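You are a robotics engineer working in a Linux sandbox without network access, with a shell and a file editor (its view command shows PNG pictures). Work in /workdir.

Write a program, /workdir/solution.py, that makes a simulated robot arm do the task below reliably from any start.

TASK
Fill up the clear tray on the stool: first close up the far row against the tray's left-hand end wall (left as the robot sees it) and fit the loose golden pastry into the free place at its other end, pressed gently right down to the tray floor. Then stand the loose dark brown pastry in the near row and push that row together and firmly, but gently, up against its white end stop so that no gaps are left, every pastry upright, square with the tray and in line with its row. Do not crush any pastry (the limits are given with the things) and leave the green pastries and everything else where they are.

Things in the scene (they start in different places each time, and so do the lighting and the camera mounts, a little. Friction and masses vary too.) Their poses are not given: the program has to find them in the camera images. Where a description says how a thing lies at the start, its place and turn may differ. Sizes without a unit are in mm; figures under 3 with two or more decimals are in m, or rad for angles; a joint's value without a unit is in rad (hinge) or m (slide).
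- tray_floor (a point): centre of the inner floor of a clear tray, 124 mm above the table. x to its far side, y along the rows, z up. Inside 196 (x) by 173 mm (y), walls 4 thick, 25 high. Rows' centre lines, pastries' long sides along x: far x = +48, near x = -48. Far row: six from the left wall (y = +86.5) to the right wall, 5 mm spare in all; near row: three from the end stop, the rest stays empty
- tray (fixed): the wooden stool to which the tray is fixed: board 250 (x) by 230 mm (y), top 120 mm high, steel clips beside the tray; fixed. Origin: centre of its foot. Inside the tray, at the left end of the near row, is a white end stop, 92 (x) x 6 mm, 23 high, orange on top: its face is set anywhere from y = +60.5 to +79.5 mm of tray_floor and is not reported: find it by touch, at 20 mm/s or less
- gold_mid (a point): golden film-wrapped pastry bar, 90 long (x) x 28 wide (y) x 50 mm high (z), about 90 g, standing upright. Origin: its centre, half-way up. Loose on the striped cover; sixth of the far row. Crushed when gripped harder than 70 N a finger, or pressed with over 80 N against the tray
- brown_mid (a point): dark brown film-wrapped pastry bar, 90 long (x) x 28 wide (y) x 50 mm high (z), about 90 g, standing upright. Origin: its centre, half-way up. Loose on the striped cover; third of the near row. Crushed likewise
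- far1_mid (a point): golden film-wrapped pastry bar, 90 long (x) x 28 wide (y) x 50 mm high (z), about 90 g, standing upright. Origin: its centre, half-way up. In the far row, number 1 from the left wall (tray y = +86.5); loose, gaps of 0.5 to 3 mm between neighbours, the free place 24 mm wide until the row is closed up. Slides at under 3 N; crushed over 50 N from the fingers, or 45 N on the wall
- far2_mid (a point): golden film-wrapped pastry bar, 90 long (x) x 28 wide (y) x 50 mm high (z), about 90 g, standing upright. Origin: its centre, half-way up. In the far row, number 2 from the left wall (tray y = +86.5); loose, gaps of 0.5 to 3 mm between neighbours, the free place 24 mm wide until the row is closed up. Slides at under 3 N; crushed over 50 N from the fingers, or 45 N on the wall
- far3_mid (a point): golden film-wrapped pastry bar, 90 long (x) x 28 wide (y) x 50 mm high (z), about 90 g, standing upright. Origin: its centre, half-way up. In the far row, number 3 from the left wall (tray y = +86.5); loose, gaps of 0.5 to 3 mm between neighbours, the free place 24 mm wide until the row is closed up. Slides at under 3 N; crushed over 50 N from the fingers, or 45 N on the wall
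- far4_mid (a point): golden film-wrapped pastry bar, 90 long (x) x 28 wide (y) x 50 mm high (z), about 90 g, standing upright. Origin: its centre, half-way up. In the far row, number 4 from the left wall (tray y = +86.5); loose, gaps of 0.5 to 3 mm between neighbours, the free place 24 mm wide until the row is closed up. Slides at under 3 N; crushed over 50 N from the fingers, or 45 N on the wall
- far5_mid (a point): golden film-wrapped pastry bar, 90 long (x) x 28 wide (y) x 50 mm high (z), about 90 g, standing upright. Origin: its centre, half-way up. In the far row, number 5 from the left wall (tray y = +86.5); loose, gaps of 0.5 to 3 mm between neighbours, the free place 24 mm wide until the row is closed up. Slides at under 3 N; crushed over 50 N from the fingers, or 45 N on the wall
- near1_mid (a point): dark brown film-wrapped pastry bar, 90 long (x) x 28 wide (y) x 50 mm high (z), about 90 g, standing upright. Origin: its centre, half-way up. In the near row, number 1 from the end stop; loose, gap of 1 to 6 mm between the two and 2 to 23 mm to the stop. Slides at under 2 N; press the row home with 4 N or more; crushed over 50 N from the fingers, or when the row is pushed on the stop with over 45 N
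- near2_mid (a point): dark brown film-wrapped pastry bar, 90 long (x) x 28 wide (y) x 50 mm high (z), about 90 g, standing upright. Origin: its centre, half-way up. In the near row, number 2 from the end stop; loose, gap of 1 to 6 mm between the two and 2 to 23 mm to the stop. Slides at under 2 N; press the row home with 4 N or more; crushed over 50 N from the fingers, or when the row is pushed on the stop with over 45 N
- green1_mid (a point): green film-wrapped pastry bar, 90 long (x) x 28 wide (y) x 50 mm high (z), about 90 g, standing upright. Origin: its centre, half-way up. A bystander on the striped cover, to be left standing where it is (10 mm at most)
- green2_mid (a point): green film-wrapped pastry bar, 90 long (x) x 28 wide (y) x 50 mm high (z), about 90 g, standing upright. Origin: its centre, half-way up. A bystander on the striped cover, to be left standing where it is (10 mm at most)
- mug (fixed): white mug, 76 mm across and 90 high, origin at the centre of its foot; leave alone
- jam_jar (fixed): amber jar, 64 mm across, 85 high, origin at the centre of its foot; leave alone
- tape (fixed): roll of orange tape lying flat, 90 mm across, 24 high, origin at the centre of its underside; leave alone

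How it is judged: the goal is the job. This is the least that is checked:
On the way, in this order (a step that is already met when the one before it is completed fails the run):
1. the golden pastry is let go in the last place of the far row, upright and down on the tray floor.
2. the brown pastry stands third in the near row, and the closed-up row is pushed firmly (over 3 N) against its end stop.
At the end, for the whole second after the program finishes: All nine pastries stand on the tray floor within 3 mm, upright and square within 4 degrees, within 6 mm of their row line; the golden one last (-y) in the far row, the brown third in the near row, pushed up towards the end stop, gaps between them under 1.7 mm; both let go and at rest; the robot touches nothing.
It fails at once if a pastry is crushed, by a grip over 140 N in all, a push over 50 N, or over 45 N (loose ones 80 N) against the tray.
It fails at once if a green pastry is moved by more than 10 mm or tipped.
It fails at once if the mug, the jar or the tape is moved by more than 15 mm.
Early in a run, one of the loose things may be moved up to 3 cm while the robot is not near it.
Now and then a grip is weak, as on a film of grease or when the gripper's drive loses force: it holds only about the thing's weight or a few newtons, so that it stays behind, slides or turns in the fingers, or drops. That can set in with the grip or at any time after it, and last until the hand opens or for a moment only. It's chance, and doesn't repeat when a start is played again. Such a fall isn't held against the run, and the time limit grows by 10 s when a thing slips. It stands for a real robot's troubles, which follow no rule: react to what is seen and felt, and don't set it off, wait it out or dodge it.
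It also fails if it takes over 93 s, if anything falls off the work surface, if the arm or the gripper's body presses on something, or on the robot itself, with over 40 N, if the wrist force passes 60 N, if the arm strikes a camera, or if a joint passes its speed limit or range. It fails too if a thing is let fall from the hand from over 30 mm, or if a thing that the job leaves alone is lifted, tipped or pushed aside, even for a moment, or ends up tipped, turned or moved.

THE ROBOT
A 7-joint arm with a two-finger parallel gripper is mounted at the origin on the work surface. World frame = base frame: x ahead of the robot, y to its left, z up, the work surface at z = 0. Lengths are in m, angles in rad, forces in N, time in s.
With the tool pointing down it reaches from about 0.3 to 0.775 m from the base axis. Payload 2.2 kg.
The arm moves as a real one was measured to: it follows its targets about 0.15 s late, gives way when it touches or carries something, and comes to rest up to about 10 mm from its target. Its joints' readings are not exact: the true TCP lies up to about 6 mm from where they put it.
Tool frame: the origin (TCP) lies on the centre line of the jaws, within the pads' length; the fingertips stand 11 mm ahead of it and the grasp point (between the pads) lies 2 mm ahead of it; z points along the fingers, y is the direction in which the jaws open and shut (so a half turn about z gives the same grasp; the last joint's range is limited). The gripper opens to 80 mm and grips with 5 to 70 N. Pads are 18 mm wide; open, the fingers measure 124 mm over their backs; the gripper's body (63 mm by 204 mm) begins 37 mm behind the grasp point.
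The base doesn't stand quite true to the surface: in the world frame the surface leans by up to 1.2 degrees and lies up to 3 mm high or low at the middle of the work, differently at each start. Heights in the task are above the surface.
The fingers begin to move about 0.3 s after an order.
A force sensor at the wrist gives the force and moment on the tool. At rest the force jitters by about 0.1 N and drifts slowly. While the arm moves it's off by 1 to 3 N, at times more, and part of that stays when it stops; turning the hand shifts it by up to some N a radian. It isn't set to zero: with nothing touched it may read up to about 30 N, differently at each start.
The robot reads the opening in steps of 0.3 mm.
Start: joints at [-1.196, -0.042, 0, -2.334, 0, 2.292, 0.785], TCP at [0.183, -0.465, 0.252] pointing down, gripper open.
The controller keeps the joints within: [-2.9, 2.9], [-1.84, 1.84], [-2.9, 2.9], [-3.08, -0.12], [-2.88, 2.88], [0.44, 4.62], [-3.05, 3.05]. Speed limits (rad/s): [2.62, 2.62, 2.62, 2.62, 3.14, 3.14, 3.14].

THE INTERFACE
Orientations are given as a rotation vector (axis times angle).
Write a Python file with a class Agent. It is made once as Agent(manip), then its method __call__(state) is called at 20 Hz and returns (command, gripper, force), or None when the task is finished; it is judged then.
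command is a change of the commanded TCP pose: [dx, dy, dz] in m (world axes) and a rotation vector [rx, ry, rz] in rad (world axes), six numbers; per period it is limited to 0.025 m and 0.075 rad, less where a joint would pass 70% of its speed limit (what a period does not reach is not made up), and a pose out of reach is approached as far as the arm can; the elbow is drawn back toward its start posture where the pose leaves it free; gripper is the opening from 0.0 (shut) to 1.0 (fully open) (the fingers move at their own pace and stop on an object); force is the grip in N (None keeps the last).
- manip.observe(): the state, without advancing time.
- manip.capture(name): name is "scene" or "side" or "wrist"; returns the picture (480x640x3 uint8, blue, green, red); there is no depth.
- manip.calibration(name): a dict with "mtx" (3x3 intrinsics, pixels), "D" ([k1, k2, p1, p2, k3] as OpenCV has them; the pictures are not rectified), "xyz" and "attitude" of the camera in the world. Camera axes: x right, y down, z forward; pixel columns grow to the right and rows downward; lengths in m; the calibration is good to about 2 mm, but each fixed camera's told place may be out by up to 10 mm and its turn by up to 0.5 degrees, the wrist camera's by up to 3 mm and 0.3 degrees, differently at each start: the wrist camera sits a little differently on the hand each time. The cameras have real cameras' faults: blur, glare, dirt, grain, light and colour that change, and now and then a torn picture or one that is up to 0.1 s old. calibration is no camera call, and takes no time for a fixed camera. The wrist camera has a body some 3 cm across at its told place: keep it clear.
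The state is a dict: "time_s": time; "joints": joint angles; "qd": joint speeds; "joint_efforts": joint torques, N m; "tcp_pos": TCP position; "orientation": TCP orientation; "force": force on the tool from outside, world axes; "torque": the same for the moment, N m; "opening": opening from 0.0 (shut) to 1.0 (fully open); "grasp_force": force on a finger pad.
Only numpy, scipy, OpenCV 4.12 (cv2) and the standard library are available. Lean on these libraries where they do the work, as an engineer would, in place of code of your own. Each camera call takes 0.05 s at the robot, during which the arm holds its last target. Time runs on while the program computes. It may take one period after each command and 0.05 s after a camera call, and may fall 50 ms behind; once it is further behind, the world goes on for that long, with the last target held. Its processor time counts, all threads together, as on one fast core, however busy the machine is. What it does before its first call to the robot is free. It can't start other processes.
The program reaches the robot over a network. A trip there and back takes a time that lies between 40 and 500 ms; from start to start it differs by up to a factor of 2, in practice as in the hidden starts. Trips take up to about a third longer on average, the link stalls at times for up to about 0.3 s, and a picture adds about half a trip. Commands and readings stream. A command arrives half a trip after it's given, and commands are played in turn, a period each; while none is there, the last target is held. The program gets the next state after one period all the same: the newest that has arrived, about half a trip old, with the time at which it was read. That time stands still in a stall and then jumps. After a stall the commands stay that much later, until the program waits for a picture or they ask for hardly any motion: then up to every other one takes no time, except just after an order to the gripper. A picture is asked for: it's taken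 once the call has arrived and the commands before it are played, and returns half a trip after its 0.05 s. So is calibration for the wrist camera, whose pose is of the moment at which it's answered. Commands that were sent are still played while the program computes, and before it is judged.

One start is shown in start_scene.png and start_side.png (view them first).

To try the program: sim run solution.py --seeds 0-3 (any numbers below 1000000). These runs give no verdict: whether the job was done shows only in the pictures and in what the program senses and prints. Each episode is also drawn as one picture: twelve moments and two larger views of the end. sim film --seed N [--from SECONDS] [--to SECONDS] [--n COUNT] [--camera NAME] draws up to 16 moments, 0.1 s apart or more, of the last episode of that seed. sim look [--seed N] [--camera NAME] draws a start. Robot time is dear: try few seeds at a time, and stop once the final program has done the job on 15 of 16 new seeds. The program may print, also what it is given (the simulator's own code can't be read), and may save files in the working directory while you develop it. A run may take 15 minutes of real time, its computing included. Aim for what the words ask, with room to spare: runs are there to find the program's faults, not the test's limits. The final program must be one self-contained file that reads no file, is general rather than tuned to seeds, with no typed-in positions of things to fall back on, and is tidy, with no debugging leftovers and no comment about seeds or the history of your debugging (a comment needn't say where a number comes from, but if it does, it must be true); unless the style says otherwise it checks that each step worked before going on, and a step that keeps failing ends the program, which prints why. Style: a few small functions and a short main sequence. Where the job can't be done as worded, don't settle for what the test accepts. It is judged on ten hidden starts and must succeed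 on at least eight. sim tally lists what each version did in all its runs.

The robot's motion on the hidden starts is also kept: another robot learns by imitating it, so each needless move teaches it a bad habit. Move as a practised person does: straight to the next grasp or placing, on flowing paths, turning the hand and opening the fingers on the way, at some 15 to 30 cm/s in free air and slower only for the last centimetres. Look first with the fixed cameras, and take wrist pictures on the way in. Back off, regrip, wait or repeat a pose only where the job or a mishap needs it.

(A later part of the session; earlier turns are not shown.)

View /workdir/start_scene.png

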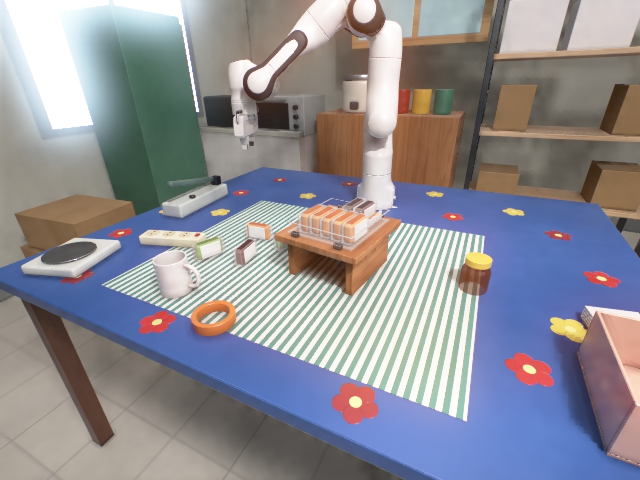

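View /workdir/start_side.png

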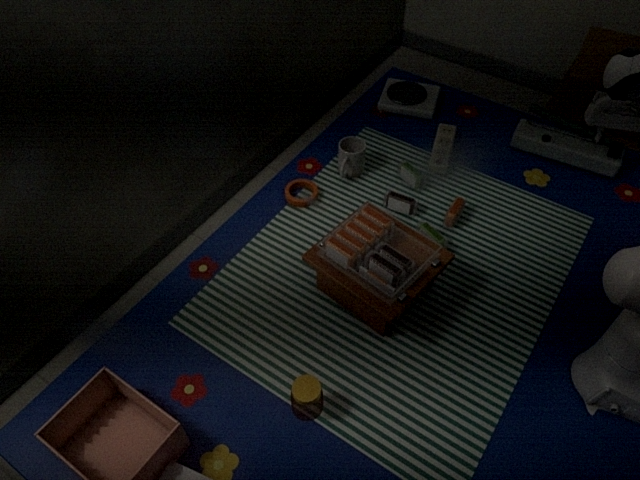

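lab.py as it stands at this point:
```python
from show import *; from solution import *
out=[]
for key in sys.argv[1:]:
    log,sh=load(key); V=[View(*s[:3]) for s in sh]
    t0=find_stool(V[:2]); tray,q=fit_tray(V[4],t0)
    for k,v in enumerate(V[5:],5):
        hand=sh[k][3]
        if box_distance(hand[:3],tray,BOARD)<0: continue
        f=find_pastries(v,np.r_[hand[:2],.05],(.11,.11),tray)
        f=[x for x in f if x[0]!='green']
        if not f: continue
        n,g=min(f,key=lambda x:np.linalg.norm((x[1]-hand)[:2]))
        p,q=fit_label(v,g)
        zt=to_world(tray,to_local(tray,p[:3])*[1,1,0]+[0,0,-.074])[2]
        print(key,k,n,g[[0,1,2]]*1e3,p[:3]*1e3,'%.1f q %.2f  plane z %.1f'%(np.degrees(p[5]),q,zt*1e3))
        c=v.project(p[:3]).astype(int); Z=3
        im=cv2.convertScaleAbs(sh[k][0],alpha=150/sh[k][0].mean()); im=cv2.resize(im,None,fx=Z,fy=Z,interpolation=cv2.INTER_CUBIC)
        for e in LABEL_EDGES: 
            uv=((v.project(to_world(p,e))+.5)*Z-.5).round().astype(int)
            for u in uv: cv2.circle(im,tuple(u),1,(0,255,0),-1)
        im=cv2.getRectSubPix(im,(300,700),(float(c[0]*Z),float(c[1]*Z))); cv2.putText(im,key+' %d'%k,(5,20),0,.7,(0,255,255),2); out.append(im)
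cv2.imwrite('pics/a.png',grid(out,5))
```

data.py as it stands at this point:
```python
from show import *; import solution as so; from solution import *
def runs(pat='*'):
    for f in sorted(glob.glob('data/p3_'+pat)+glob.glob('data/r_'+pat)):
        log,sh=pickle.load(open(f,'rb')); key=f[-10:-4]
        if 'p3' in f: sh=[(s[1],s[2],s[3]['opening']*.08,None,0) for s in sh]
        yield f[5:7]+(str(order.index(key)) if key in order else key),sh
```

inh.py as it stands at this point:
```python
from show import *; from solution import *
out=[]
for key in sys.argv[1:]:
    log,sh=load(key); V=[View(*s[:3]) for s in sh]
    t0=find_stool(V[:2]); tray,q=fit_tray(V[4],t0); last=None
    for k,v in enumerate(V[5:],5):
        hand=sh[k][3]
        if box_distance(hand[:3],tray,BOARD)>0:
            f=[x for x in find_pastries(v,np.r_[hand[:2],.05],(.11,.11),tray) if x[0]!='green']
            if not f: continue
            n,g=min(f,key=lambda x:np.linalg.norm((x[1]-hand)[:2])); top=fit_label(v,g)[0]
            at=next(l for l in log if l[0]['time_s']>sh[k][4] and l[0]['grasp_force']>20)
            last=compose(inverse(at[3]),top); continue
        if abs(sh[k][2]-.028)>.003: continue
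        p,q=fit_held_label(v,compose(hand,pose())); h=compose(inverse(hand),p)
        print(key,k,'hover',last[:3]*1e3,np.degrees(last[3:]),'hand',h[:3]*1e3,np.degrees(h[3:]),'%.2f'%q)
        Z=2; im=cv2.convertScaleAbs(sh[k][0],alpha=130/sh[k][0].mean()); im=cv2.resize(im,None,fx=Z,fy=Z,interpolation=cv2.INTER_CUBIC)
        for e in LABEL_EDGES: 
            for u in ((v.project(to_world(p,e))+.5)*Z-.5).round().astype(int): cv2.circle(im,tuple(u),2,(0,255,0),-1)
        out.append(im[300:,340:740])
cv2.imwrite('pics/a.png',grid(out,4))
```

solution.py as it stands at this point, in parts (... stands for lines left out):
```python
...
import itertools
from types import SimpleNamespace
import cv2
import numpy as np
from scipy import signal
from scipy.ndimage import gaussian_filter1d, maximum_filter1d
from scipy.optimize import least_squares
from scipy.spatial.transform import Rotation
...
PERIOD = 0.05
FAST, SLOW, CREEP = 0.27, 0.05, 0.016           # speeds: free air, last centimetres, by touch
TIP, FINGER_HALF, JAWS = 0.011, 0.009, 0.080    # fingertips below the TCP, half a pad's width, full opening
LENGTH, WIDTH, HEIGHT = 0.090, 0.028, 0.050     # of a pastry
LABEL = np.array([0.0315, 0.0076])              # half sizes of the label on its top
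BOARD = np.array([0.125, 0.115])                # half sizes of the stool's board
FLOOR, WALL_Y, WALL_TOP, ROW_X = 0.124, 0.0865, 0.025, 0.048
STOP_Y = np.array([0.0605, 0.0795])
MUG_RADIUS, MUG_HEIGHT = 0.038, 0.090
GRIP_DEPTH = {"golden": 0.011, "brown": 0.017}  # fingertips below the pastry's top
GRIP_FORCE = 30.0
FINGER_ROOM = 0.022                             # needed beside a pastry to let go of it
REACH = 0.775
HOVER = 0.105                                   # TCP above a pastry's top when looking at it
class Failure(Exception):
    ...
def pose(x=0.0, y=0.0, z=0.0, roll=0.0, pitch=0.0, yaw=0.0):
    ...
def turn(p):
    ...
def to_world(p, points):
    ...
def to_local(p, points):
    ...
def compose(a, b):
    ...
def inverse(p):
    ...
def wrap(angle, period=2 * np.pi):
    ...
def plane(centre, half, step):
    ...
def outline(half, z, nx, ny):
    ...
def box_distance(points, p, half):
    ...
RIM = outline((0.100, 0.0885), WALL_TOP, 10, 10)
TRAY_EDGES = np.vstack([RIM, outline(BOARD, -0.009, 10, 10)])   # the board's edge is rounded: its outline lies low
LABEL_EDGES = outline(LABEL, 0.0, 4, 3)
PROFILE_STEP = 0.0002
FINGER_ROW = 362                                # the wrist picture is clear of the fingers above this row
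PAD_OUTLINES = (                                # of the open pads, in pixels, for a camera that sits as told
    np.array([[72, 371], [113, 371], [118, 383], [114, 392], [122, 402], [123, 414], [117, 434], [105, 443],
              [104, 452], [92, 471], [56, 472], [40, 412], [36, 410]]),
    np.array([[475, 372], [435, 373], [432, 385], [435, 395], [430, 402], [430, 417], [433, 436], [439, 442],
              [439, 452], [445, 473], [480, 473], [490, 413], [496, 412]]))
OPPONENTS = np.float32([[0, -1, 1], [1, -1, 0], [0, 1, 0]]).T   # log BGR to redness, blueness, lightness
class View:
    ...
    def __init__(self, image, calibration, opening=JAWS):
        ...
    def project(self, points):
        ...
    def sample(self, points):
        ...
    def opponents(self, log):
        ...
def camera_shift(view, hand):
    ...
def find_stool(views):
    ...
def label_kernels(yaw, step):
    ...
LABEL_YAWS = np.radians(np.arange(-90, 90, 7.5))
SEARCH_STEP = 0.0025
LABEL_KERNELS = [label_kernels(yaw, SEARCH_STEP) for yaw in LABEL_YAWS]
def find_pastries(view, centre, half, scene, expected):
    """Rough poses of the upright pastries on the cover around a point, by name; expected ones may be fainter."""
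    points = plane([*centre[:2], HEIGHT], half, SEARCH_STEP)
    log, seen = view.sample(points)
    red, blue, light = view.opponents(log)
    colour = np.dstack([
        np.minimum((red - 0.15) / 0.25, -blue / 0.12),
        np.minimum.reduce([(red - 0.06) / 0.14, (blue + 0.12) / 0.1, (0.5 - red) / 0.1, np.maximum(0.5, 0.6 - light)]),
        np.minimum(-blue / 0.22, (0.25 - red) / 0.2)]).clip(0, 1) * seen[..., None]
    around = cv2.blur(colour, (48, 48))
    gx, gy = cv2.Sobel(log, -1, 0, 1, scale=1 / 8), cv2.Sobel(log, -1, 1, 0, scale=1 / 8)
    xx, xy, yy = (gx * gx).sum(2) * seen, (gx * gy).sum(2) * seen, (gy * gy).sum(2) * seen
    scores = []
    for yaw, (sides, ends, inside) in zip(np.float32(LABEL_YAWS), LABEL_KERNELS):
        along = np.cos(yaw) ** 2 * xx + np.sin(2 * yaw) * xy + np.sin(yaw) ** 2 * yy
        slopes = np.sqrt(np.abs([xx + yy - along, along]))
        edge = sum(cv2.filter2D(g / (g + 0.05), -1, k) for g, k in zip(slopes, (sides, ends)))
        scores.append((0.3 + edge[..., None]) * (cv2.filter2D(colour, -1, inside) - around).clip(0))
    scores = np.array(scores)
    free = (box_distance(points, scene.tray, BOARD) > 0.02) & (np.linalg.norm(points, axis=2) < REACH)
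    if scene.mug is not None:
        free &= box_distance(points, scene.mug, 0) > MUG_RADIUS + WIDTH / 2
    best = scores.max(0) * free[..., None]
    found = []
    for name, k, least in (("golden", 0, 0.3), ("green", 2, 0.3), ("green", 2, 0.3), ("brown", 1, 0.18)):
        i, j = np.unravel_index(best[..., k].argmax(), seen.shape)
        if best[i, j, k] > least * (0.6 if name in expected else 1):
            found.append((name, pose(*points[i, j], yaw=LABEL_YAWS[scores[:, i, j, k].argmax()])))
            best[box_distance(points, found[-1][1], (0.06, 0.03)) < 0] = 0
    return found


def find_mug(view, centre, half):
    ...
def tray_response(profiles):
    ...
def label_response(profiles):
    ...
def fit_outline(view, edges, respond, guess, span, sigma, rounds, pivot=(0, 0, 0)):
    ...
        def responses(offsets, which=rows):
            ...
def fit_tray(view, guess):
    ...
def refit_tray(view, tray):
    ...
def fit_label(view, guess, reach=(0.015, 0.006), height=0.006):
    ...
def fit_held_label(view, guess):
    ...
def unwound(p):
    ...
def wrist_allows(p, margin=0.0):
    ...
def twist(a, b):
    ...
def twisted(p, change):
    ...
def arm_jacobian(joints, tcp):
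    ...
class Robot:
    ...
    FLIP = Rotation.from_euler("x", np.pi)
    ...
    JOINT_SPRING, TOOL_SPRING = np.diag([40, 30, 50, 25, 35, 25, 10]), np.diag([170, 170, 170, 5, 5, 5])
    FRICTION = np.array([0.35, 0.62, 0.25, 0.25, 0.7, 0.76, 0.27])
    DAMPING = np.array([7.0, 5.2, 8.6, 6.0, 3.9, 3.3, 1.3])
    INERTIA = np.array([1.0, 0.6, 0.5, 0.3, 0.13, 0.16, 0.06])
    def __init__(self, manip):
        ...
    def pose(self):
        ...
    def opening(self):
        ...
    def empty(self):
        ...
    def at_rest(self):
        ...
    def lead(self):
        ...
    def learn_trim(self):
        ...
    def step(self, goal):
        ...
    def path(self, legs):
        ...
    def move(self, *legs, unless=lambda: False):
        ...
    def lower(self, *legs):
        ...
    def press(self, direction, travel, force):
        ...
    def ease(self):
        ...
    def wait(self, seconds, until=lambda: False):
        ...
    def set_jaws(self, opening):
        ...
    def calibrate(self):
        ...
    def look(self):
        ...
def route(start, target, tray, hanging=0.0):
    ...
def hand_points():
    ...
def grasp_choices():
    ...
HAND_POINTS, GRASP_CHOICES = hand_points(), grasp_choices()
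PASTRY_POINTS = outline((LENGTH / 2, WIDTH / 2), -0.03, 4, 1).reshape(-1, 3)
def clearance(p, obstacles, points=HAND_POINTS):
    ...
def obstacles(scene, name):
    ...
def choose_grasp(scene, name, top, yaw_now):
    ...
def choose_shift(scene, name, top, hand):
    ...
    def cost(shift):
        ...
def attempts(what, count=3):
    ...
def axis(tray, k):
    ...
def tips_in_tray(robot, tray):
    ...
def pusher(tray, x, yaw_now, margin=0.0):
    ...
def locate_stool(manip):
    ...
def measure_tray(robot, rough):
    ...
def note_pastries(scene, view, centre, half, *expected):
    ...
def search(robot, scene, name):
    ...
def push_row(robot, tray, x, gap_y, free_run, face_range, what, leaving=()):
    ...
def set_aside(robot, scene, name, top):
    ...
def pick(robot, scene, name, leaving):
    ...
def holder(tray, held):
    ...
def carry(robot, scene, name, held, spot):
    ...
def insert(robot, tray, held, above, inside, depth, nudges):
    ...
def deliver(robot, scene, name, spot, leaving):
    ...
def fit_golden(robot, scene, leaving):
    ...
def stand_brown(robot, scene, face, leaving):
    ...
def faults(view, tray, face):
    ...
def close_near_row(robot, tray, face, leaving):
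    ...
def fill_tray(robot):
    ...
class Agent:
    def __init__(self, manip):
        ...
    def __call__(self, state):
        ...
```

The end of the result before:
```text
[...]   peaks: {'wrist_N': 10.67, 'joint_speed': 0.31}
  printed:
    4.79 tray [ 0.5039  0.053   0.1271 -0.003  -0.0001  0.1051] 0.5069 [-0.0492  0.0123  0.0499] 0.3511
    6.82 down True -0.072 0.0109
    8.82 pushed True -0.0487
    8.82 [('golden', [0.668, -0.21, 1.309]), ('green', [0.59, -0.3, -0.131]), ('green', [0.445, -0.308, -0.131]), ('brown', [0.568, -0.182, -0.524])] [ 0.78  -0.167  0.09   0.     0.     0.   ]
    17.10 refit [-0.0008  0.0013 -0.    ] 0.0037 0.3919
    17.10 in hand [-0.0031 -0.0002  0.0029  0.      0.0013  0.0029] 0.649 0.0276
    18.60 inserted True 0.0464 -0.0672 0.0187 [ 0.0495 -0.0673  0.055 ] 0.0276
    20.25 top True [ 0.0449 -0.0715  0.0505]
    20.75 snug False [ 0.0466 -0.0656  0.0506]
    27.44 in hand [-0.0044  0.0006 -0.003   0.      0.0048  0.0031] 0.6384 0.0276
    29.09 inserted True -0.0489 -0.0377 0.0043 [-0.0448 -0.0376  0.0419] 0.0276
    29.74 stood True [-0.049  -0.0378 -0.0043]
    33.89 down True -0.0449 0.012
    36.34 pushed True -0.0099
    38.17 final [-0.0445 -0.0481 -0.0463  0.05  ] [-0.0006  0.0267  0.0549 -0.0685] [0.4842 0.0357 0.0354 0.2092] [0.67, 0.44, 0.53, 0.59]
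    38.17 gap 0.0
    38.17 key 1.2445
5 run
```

```bash
cd /workdir && sed -i 's/        p,q=fit_held_label/        v.opening=.08; p,q=fit_held_label/' inh.py && sed -i "s/find_pastries(v,np.r_\[hand\[:2\],.05\],(.11,.11),tray)/find_pastries(v,hand,(.11,.11),SimpleNamespace(tray=tray,mug=None),())/" inh.py lab.py && python3 inh.py 1.2499 1.2250 1.2445 1.2051; cp pics/a.png pics/b.png; python3 lab.py 1.2499 1.2250 1.2445 1.2051; grep -e label -e held -e grasp -e seed last.txt
```

View /workdir/pics/b.png

View /workdir/pics/a.png

```text
1.2499 6 hover [ 0.24 -0.24 -1.88] [-0.   -0.19  0.13] hand [-4.2   0.08 -3.88] [0.   0.8  0.25] 0.65
1.2499 8 hover [ 0.44 -0.25  5.9 ] [ 0.01 -0.22 -0.62] hand [4.14 0.04 3.93] [-0.    0.34 -0.24] 0.71
1.2250 6 hover [-1.17 -0.55 -1.39] [ 0.22  0.11 -0.01] hand [-5.56  0.11 -3.03] [ 0.   -0.36  0.5 ] 0.65
1.2250 8 hover [11.74 -0.62  5.19] [-0.41  0.03  0.32] hand [10.81  0.39  4.1 ] [ 0.   -0.2   0.63] 0.77
1.2445 6 hover [-0.08  0.3  -0.4 ] [ -0.1    0.06 179.99] hand [-3.14 -0.21  2.54] [0.  0.  0.1] 0.65
1.2445 8 hover [ 0.21 -0.4   4.5 ] [-0.31 -0.15  0.  ] hand [-4.53  0.55  0.53] [ 0.   -0.25  0.63] 0.62
1.2051 6 hover [ 1.06 -0.81  3.11] [-0.07 -0.19  0.15] hand [-2.74  0.13  1.44] [-0.    0.03 -0.03] 0.61
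1.2051 10 hover [32.1  -0.72 13.67] [  -0.05    0.17 -167.31] hand [-1.54 -0.1   9.47] [-0.01 -0.25 -0.64] 0.61
1.2499 5 golden [ 526.33 -190.89   50.  ] [ 525.69 -192.07   50.97] -87.8 q 0.51  plane z 54.2
1.2499 7 brown [ 583.94 -308.72   50.  ] [ 584.26 -307.62   46.66] 26.4 q 0.38  plane z 54.5
1.2250 5 golden [557.45 -88.89  50.  ] [556.67 -91.15  56.28] -74.3 q 0.45  plane z 58.1
1.2250 7 brown [ 538.28 -221.03   50.  ] [ 540.27 -222.21   56.42] -11.2 q 0.69  plane z 58.9
1.2445 5 golden [ 672.77 -220.67   50.  ] [ 671.02 -224.05   52.21] 75.3 q 0.55  plane z 54.0
1.2445 7 brown [ 569.27 -173.39   50.  ] [ 569.97 -174.79   53.91] -31.6 q 0.65  plane z 53.8
1.2051 5 golden [ 507.87 -250.15   50.  ] [ 508.72 -249.03   47.24] -58.7 q 0.45  plane z 51.6
1.2051 7 brown [ 509.7  -181.13   50.  ] [ 509.72 -179.64   44.36] 83.7 q 0.17  plane z 51.5
1.2051 8 brown [ 507.7  -180.29   50.  ] [ 506.42 -179.92   51.66] 86.5 q 0.15  plane z 51.4
1.2051 9 brown [ 505.81 -178.21   50.  ] [ 506.85 -179.35   51.96] 86.5 q 0.17  plane z 51.4
seed 101: ran (43.2 s, 0.68 s of it while the program computed)
    13.47 label [ 0.5319 -0.272   0.0507 -0.      0.     -0.1417] 0.4872
    13.47 grasp [ 0. -0.  0. -0.  0.  0.] 0.0347
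    15.57 held True [-0.0003 -0.0011 -0.0002 -0.0034 -0.0006  0.0123] 0.0276
    24.73 label [ 0.5987 -0.1433  0.0511 -0.      0.      0.2055] 0.5457
    24.73 grasp [ 0.    -0.    -0.006 -0.     0.    -0.   ] 0.0151
    26.93 held True [-0.0002 -0.0003  0.0048 -0.0042  0.0008  0.0028] 0.0276
seed 104: ran (40.68 s, 0.68 s of it while the program computed)
    11.82 label [ 0.5257 -0.192   0.0509  0.     -0.     -1.5328] 0.5153
    11.82 grasp [ 0. -0.  0.  0.  0. -0.] 0.0207
    14.02 held True [ 0.0002 -0.0002 -0.0019 -0.     -0.0034  0.0024] 0.0276
    23.23 label [ 0.5841 -0.3074  0.0465 -0.      0.      0.4707] 0.4427
    23.23 grasp [ 0.     0.    -0.006  0.     0.    -0.   ] 0.0245
    25.38 held True [ 0.0004 -0.      0.0057  0.0002 -0.0039 -0.0016] 0.0276
seed 105: ran (41.63 s, 0.65 s of it while the program computed)
    12.54 label [ 0.5567 -0.0913  0.0564 -0.      0.     -1.2973] 0.444
    12.54 grasp [ 0. -0.  0. -0.  0. -0.] 0.0404
    14.63 held True [-0.0011 -0.0006 -0.0012  0.0038  0.002  -0.0001] 0.0276
    23.86 label [ 0.5403 -0.2222  0.0564 -0.      0.     -0.1968] 0.6854
    23.86 grasp [-0.012 -0.    -0.006 -0.     0.     0.   ] 0.0078
    26.00 held True [ 0.0117 -0.0006  0.0052 -0.0071  0.0004  0.0051] 0.0276
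seed 106: ran (50.38 s, 0.92 s of it while the program computed)
    12.16 label [ 0.5081 -0.2478  0.0448 -0.      0.     -1.0294] 0.4762
    12.16 grasp [ 0.  0.  0. -0.  0.  0.] 0.0051
    14.27 held True [-0.0003 -0.0007  0.0007 -0.0012 -0.0032 -0.0026] 0.0276
    23.00 label [ 0.5097 -0.1799  0.0457 -0.      0.      1.4604] 0.171
    24.81 label [ 0.5065 -0.1799  0.0519 -0.     -0.      1.5093] 0.1609
    25.71 label [ 0.5169 -0.1487  0.0444 -0.      0.      1.2859] 0.4233
    25.71 grasp [ 0.    -0.    -0.006  0.     0.     3.142] 0.0126
    28.00 held True [-0.0001  0.0003  0.0061 -0.0015  0.0028  3.14  ] 0.0276
seed 107: ran (39.59 s, 0.67 s of it while the program computed)
    11.47 label [ 0.6711 -0.2241  0.0523  0.     -0.      1.3101] 0.5446
    11.47 grasp [-0.     0.    -0.    -0.     0.    -3.142] 0.0108
    13.57 held True [-0.      0.0004 -0.0003 -0.0018  0.001   3.1367] 0.0276
    22.62 label [ 0.57   -0.1748  0.0539 -0.      0.     -0.5523] 0.6507
    22.62 grasp [ 0.    -0.    -0.006  0.     0.    -0.   ] 0.0218
    24.77 held True [ 0.0002 -0.0004  0.0045 -0.0054 -0.0025  0.    ] 0.0276
```

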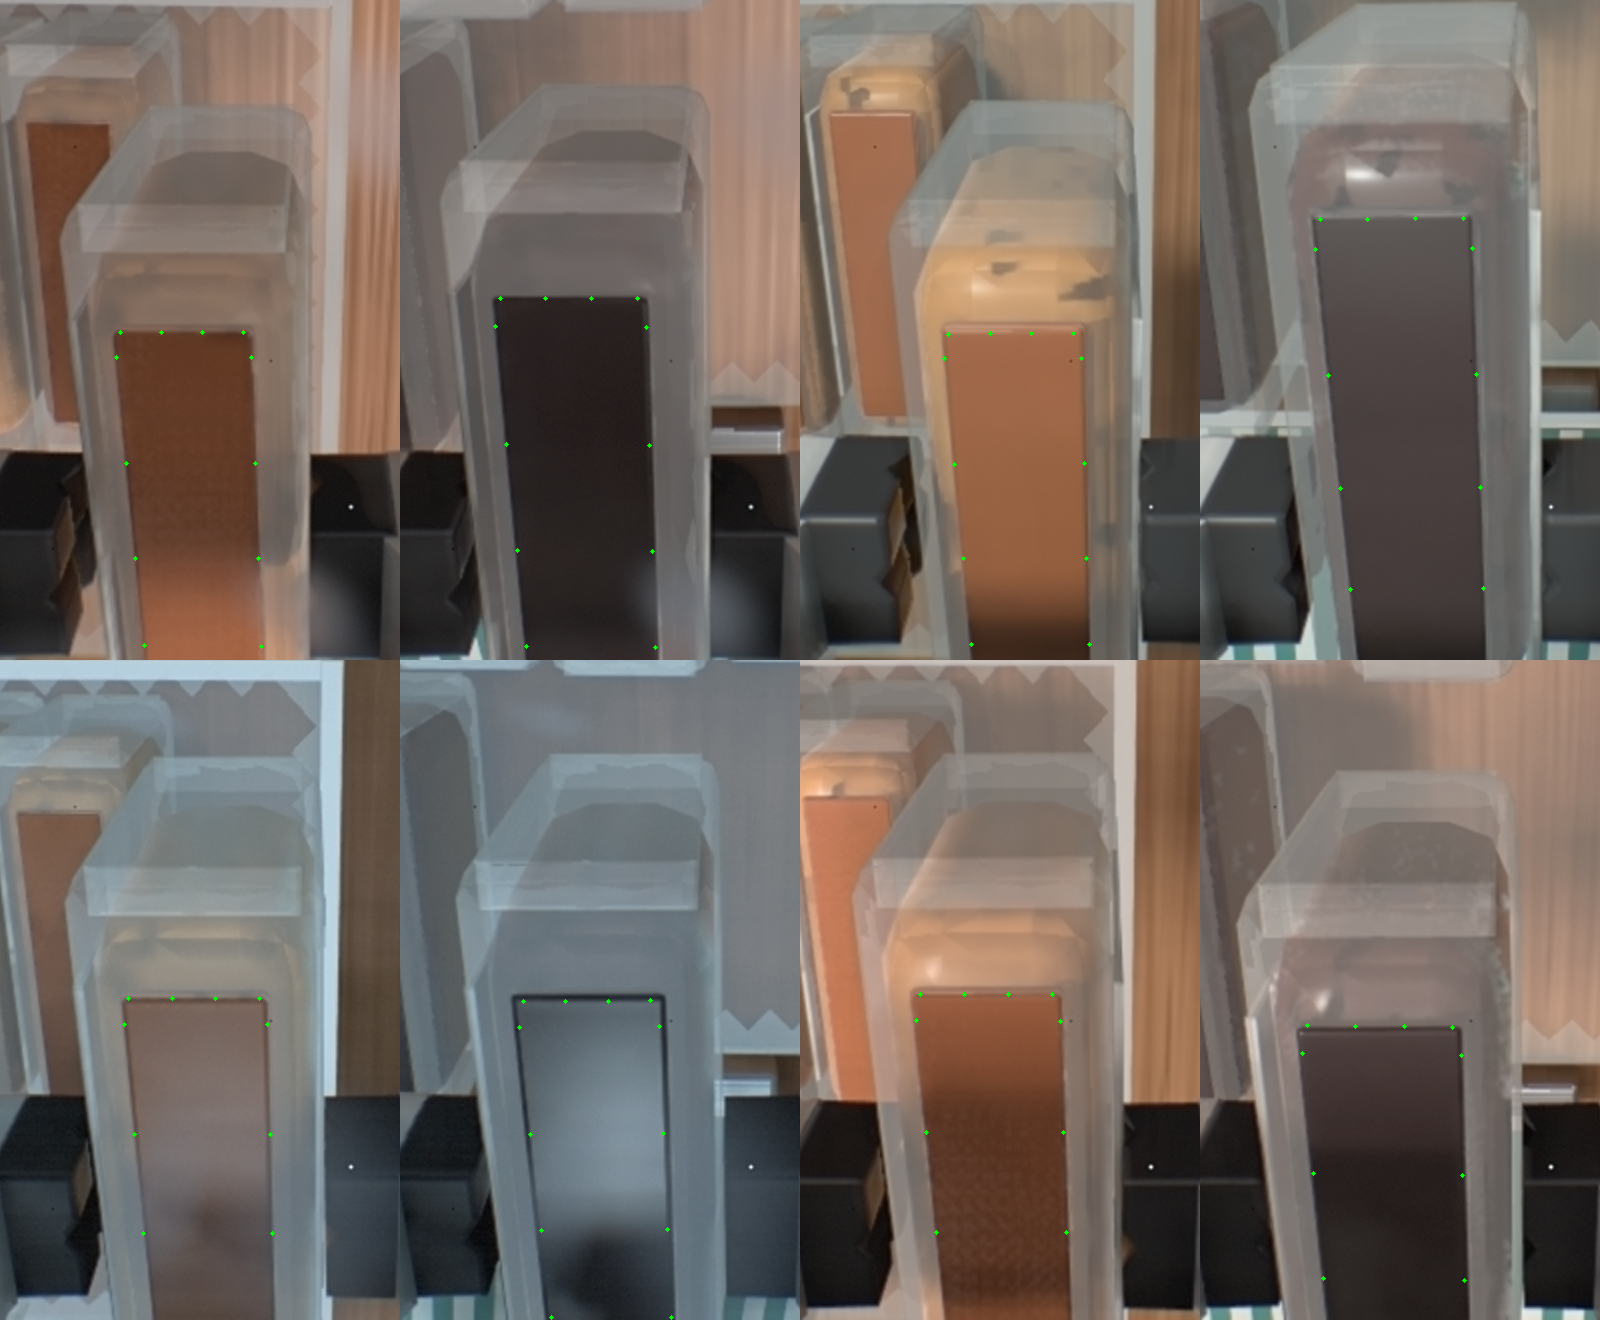

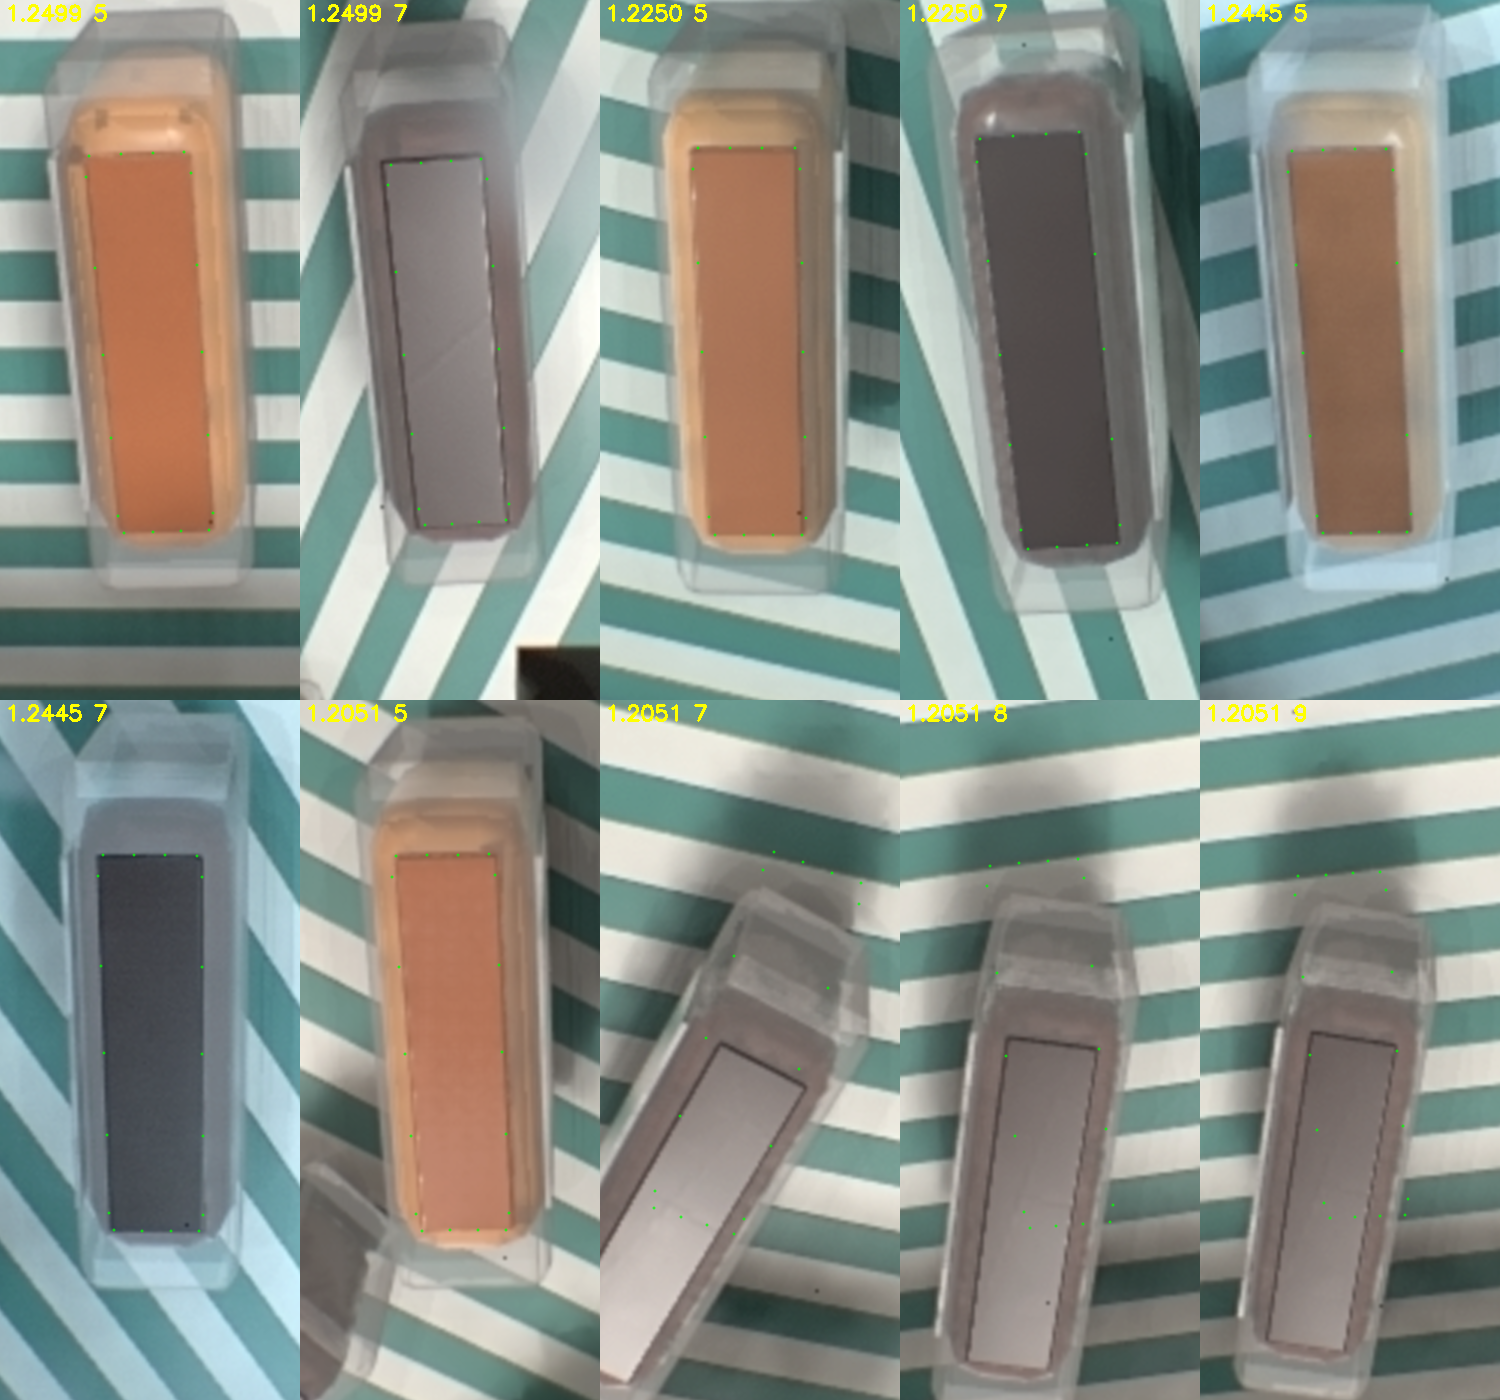

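```bash
cd /workdir && cat > t3.py <<'E'
from data import *
import inspect,os
np.set_printoptions(precision=1,suppress=True,linewidth=170)
C=[]
if os.path.exists('data/cases.pkl'): C=pickle.load(open('data/cases.pkl','rb'))
else:
  for name,sh in runs():
    if name[0]=='p': continue
    tray=find_stool([View(*s[:2]) for s in sh[:2]]); sv=View(*sh[3][:3]); sc=SimpleNamespace(tray=tray,mug=find_mug(sv,(.6,-.23),(.28,.26))); who='golden'
    for k in range(5,len(sh)):
        hand=sh[k][3]; v=View(*sh[k][:3])
        if abs(sh[k][2]-.028)<.003: who='brown'
        if hand[2]>.22: continue
        f=dict(find_pastries(v,hand,(.11,.11),sc,(who,))).get(who)
        if f is None: print('none',name,k); continue
        p,q=max((fit_label(v,compose(f,pose(x,yaw=a))) for x in (0,-.025,.025) for a in (0,-.2,.2)),key=lambda r:r[1])
        C.append((name,k,who,sh[k],sh[3],sc,p,q))
  pickle.dump(C,open('data/cases.pkl','wb'))
src0=inspect.getsource(so.find_pastries).replace('found.append((name, pose(*points[i, j], yaw=','found.append((name, pose(*points[i, j], best[i,j,k], (best[...,k]*(np.linalg.norm(points-points[i,j],axis=2)>.02)).max(), yaw=')
def band(yaw,step):
    x, y = np.moveaxis(np.abs(to_local(pose(yaw=yaw), plane(0, (0.04, 0.04), step))[..., :2]) - LABEL, 2, 0)
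    k=np.float32((x<.006)&(y<.004)&((x>0)|(y>0))); return k/k.sum()
so.BAND={float(np.float32(a)):band(a,SEARCH_STEP) for a in LABEL_YAWS}
for tag,a,b in [('now','',''),
   ('band','cv2.filter2D(colour, -1, inside)','0.5*cv2.filter2D(colour, -1, inside)+0.5*cv2.filter2D(colour,-1,BAND[float(yaw)])'),
   ('band+edge','(0.3 + edge[..., None]) * (cv2.filter2D(colour, -1, inside)','(0.1+edge[..., None]) * (0.5*cv2.filter2D(colour, -1, inside)+0.5*cv2.filter2D(colour,-1,BAND[float(yaw)])'),
   ('edge','(0.3 + edge','(0.1+edge')]:
    exec((src0.replace(a,b) if a else src0).replace('least * (0.6','least * (0.1'),so.__dict__); R=[];S_=[]
    for name,k,who,s,s3,sc,p,q in C:
        f=dict(so.find_pastries(View(*s[:3]),s[3],(.11,.11),sc,(who,)))[who]; d=to_local(p,f[:3])*1e3; a_=np.degrees(wrap(f[5]-p[5],np.pi))
        R.append((abs(d[0]),abs(d[1]),abs(a_),f[3],f[4]/f[3]))
        if abs(d[0])>8 or abs(d[1])>5 or abs(a_)>7: print('  ',tag,name,k,who,d,'%.0f q %.2f'%(a_,q),f[3:5]*100)
        if k in (5,7):
            f=dict(so.find_pastries(View(*s3[:3]),(.53,-.23),(.25,.27),sc,('golden','brown')))[who]; S_.append((np.linalg.norm((f-p)[:2])*1e3,f[3]*100,f[4]/f[3]*100))
    R=np.array(R); print(tag,len(R),R.mean(0)*[1,1,1,100,100],R.max(0)*[1,1,1,100,100],'min score %.2f'%R[:,3].min(),'survey',np.mean(S_,0),np.max(S_,0),np.min(S_,0))
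print(sorted(round(float(c[-1]),2) for c in C))
E
rm -f data/cases.pkl; python3 t3.py
```

```text
   now r_1.2051 7 brown [-34.   -2.2   4.5] 9 q 0.45 [18.6 15.2]
   now r_1.2051 8 brown [-33.1  -0.7   5.4] 9 q 0.45 [19.3 18.1]
   now r_1.2051 9 brown [-31.6   0.9   5.7] 10 q 0.40 [21.6 21.5]
   now r_1.2110 7 brown [ 2.1 -3.4  3.3] 10 q 0.48 [26.6 16.5]
   now r_1.2250 7 brown [-17.4   0.3  -6.5] -4 q 0.69 [29.3 14.4]
now 31 [ 5.6  0.9  3.2 49.3 61.7] [34.   3.4 10.3 69.1 99.3] min score 0.19 survey [15.6 48.4 59.8] [48.3 64.7 98.2] [ 5.9 14.5 45.5]
   band r_1.2250 7 brown [-12.5   1.3  -6.5] -4 q 0.69 [29.6 29.5]
band 31 [ 2.2  0.7  2.2 41.3 60.2] [12.5  1.8  5.3 56.7 99.5] min score 0.18 survey [13.2 39.1 57.8] [34.9 52.4 94.5] [ 5.9 15.9 46.1]
   band+edge r_1.2051 9 brown [-11.    2.3   5.7] 3 q 0.40 [8.2 7.3]
band+edge 31 [ 2.1  0.8  2.4 29.1 49.8] [11.   2.3  6.3 41.7 88.7] min score 0.08 survey [13.3 27.  47.1] [34.9 37.9 93.4] [ 5.9  8.3 27.3]
   edge r_1.2051 7 brown [-34.   -2.2   4.5] 9 q 0.45 [9.  8.2]
   edge r_1.2051 8 brown [-33.1  -0.7   5.4] 9 q 0.45 [8.5 8.2]
   edge r_1.2051 9 brown [-31.6   0.9   5.7] 10 q 0.40 [10.3  9.5]
edge 31 [ 4.9  0.8  2.9 34.9 53.9] [34.   2.2 10.3 51.3 96.7] min score 0.09 survey [12.8 34.1 48.5] [34.9 46.9 99.9] [ 5.9  5.7 26.8]
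[0.4, 0.41, 0.43, 0.45, 0.45, 0.45, 0.45, 0.45, 0.46, 0.47, 0.47, 0.48, 0.48, 0.48, 0.49, 0.49, 0.49, 0.51, 0.55, 0.56, 0.57, 0.6, 0.6, 0.62, 0.62, 0.64, 0.64, 0.65, 0.65, 0.69, 0.71]
```

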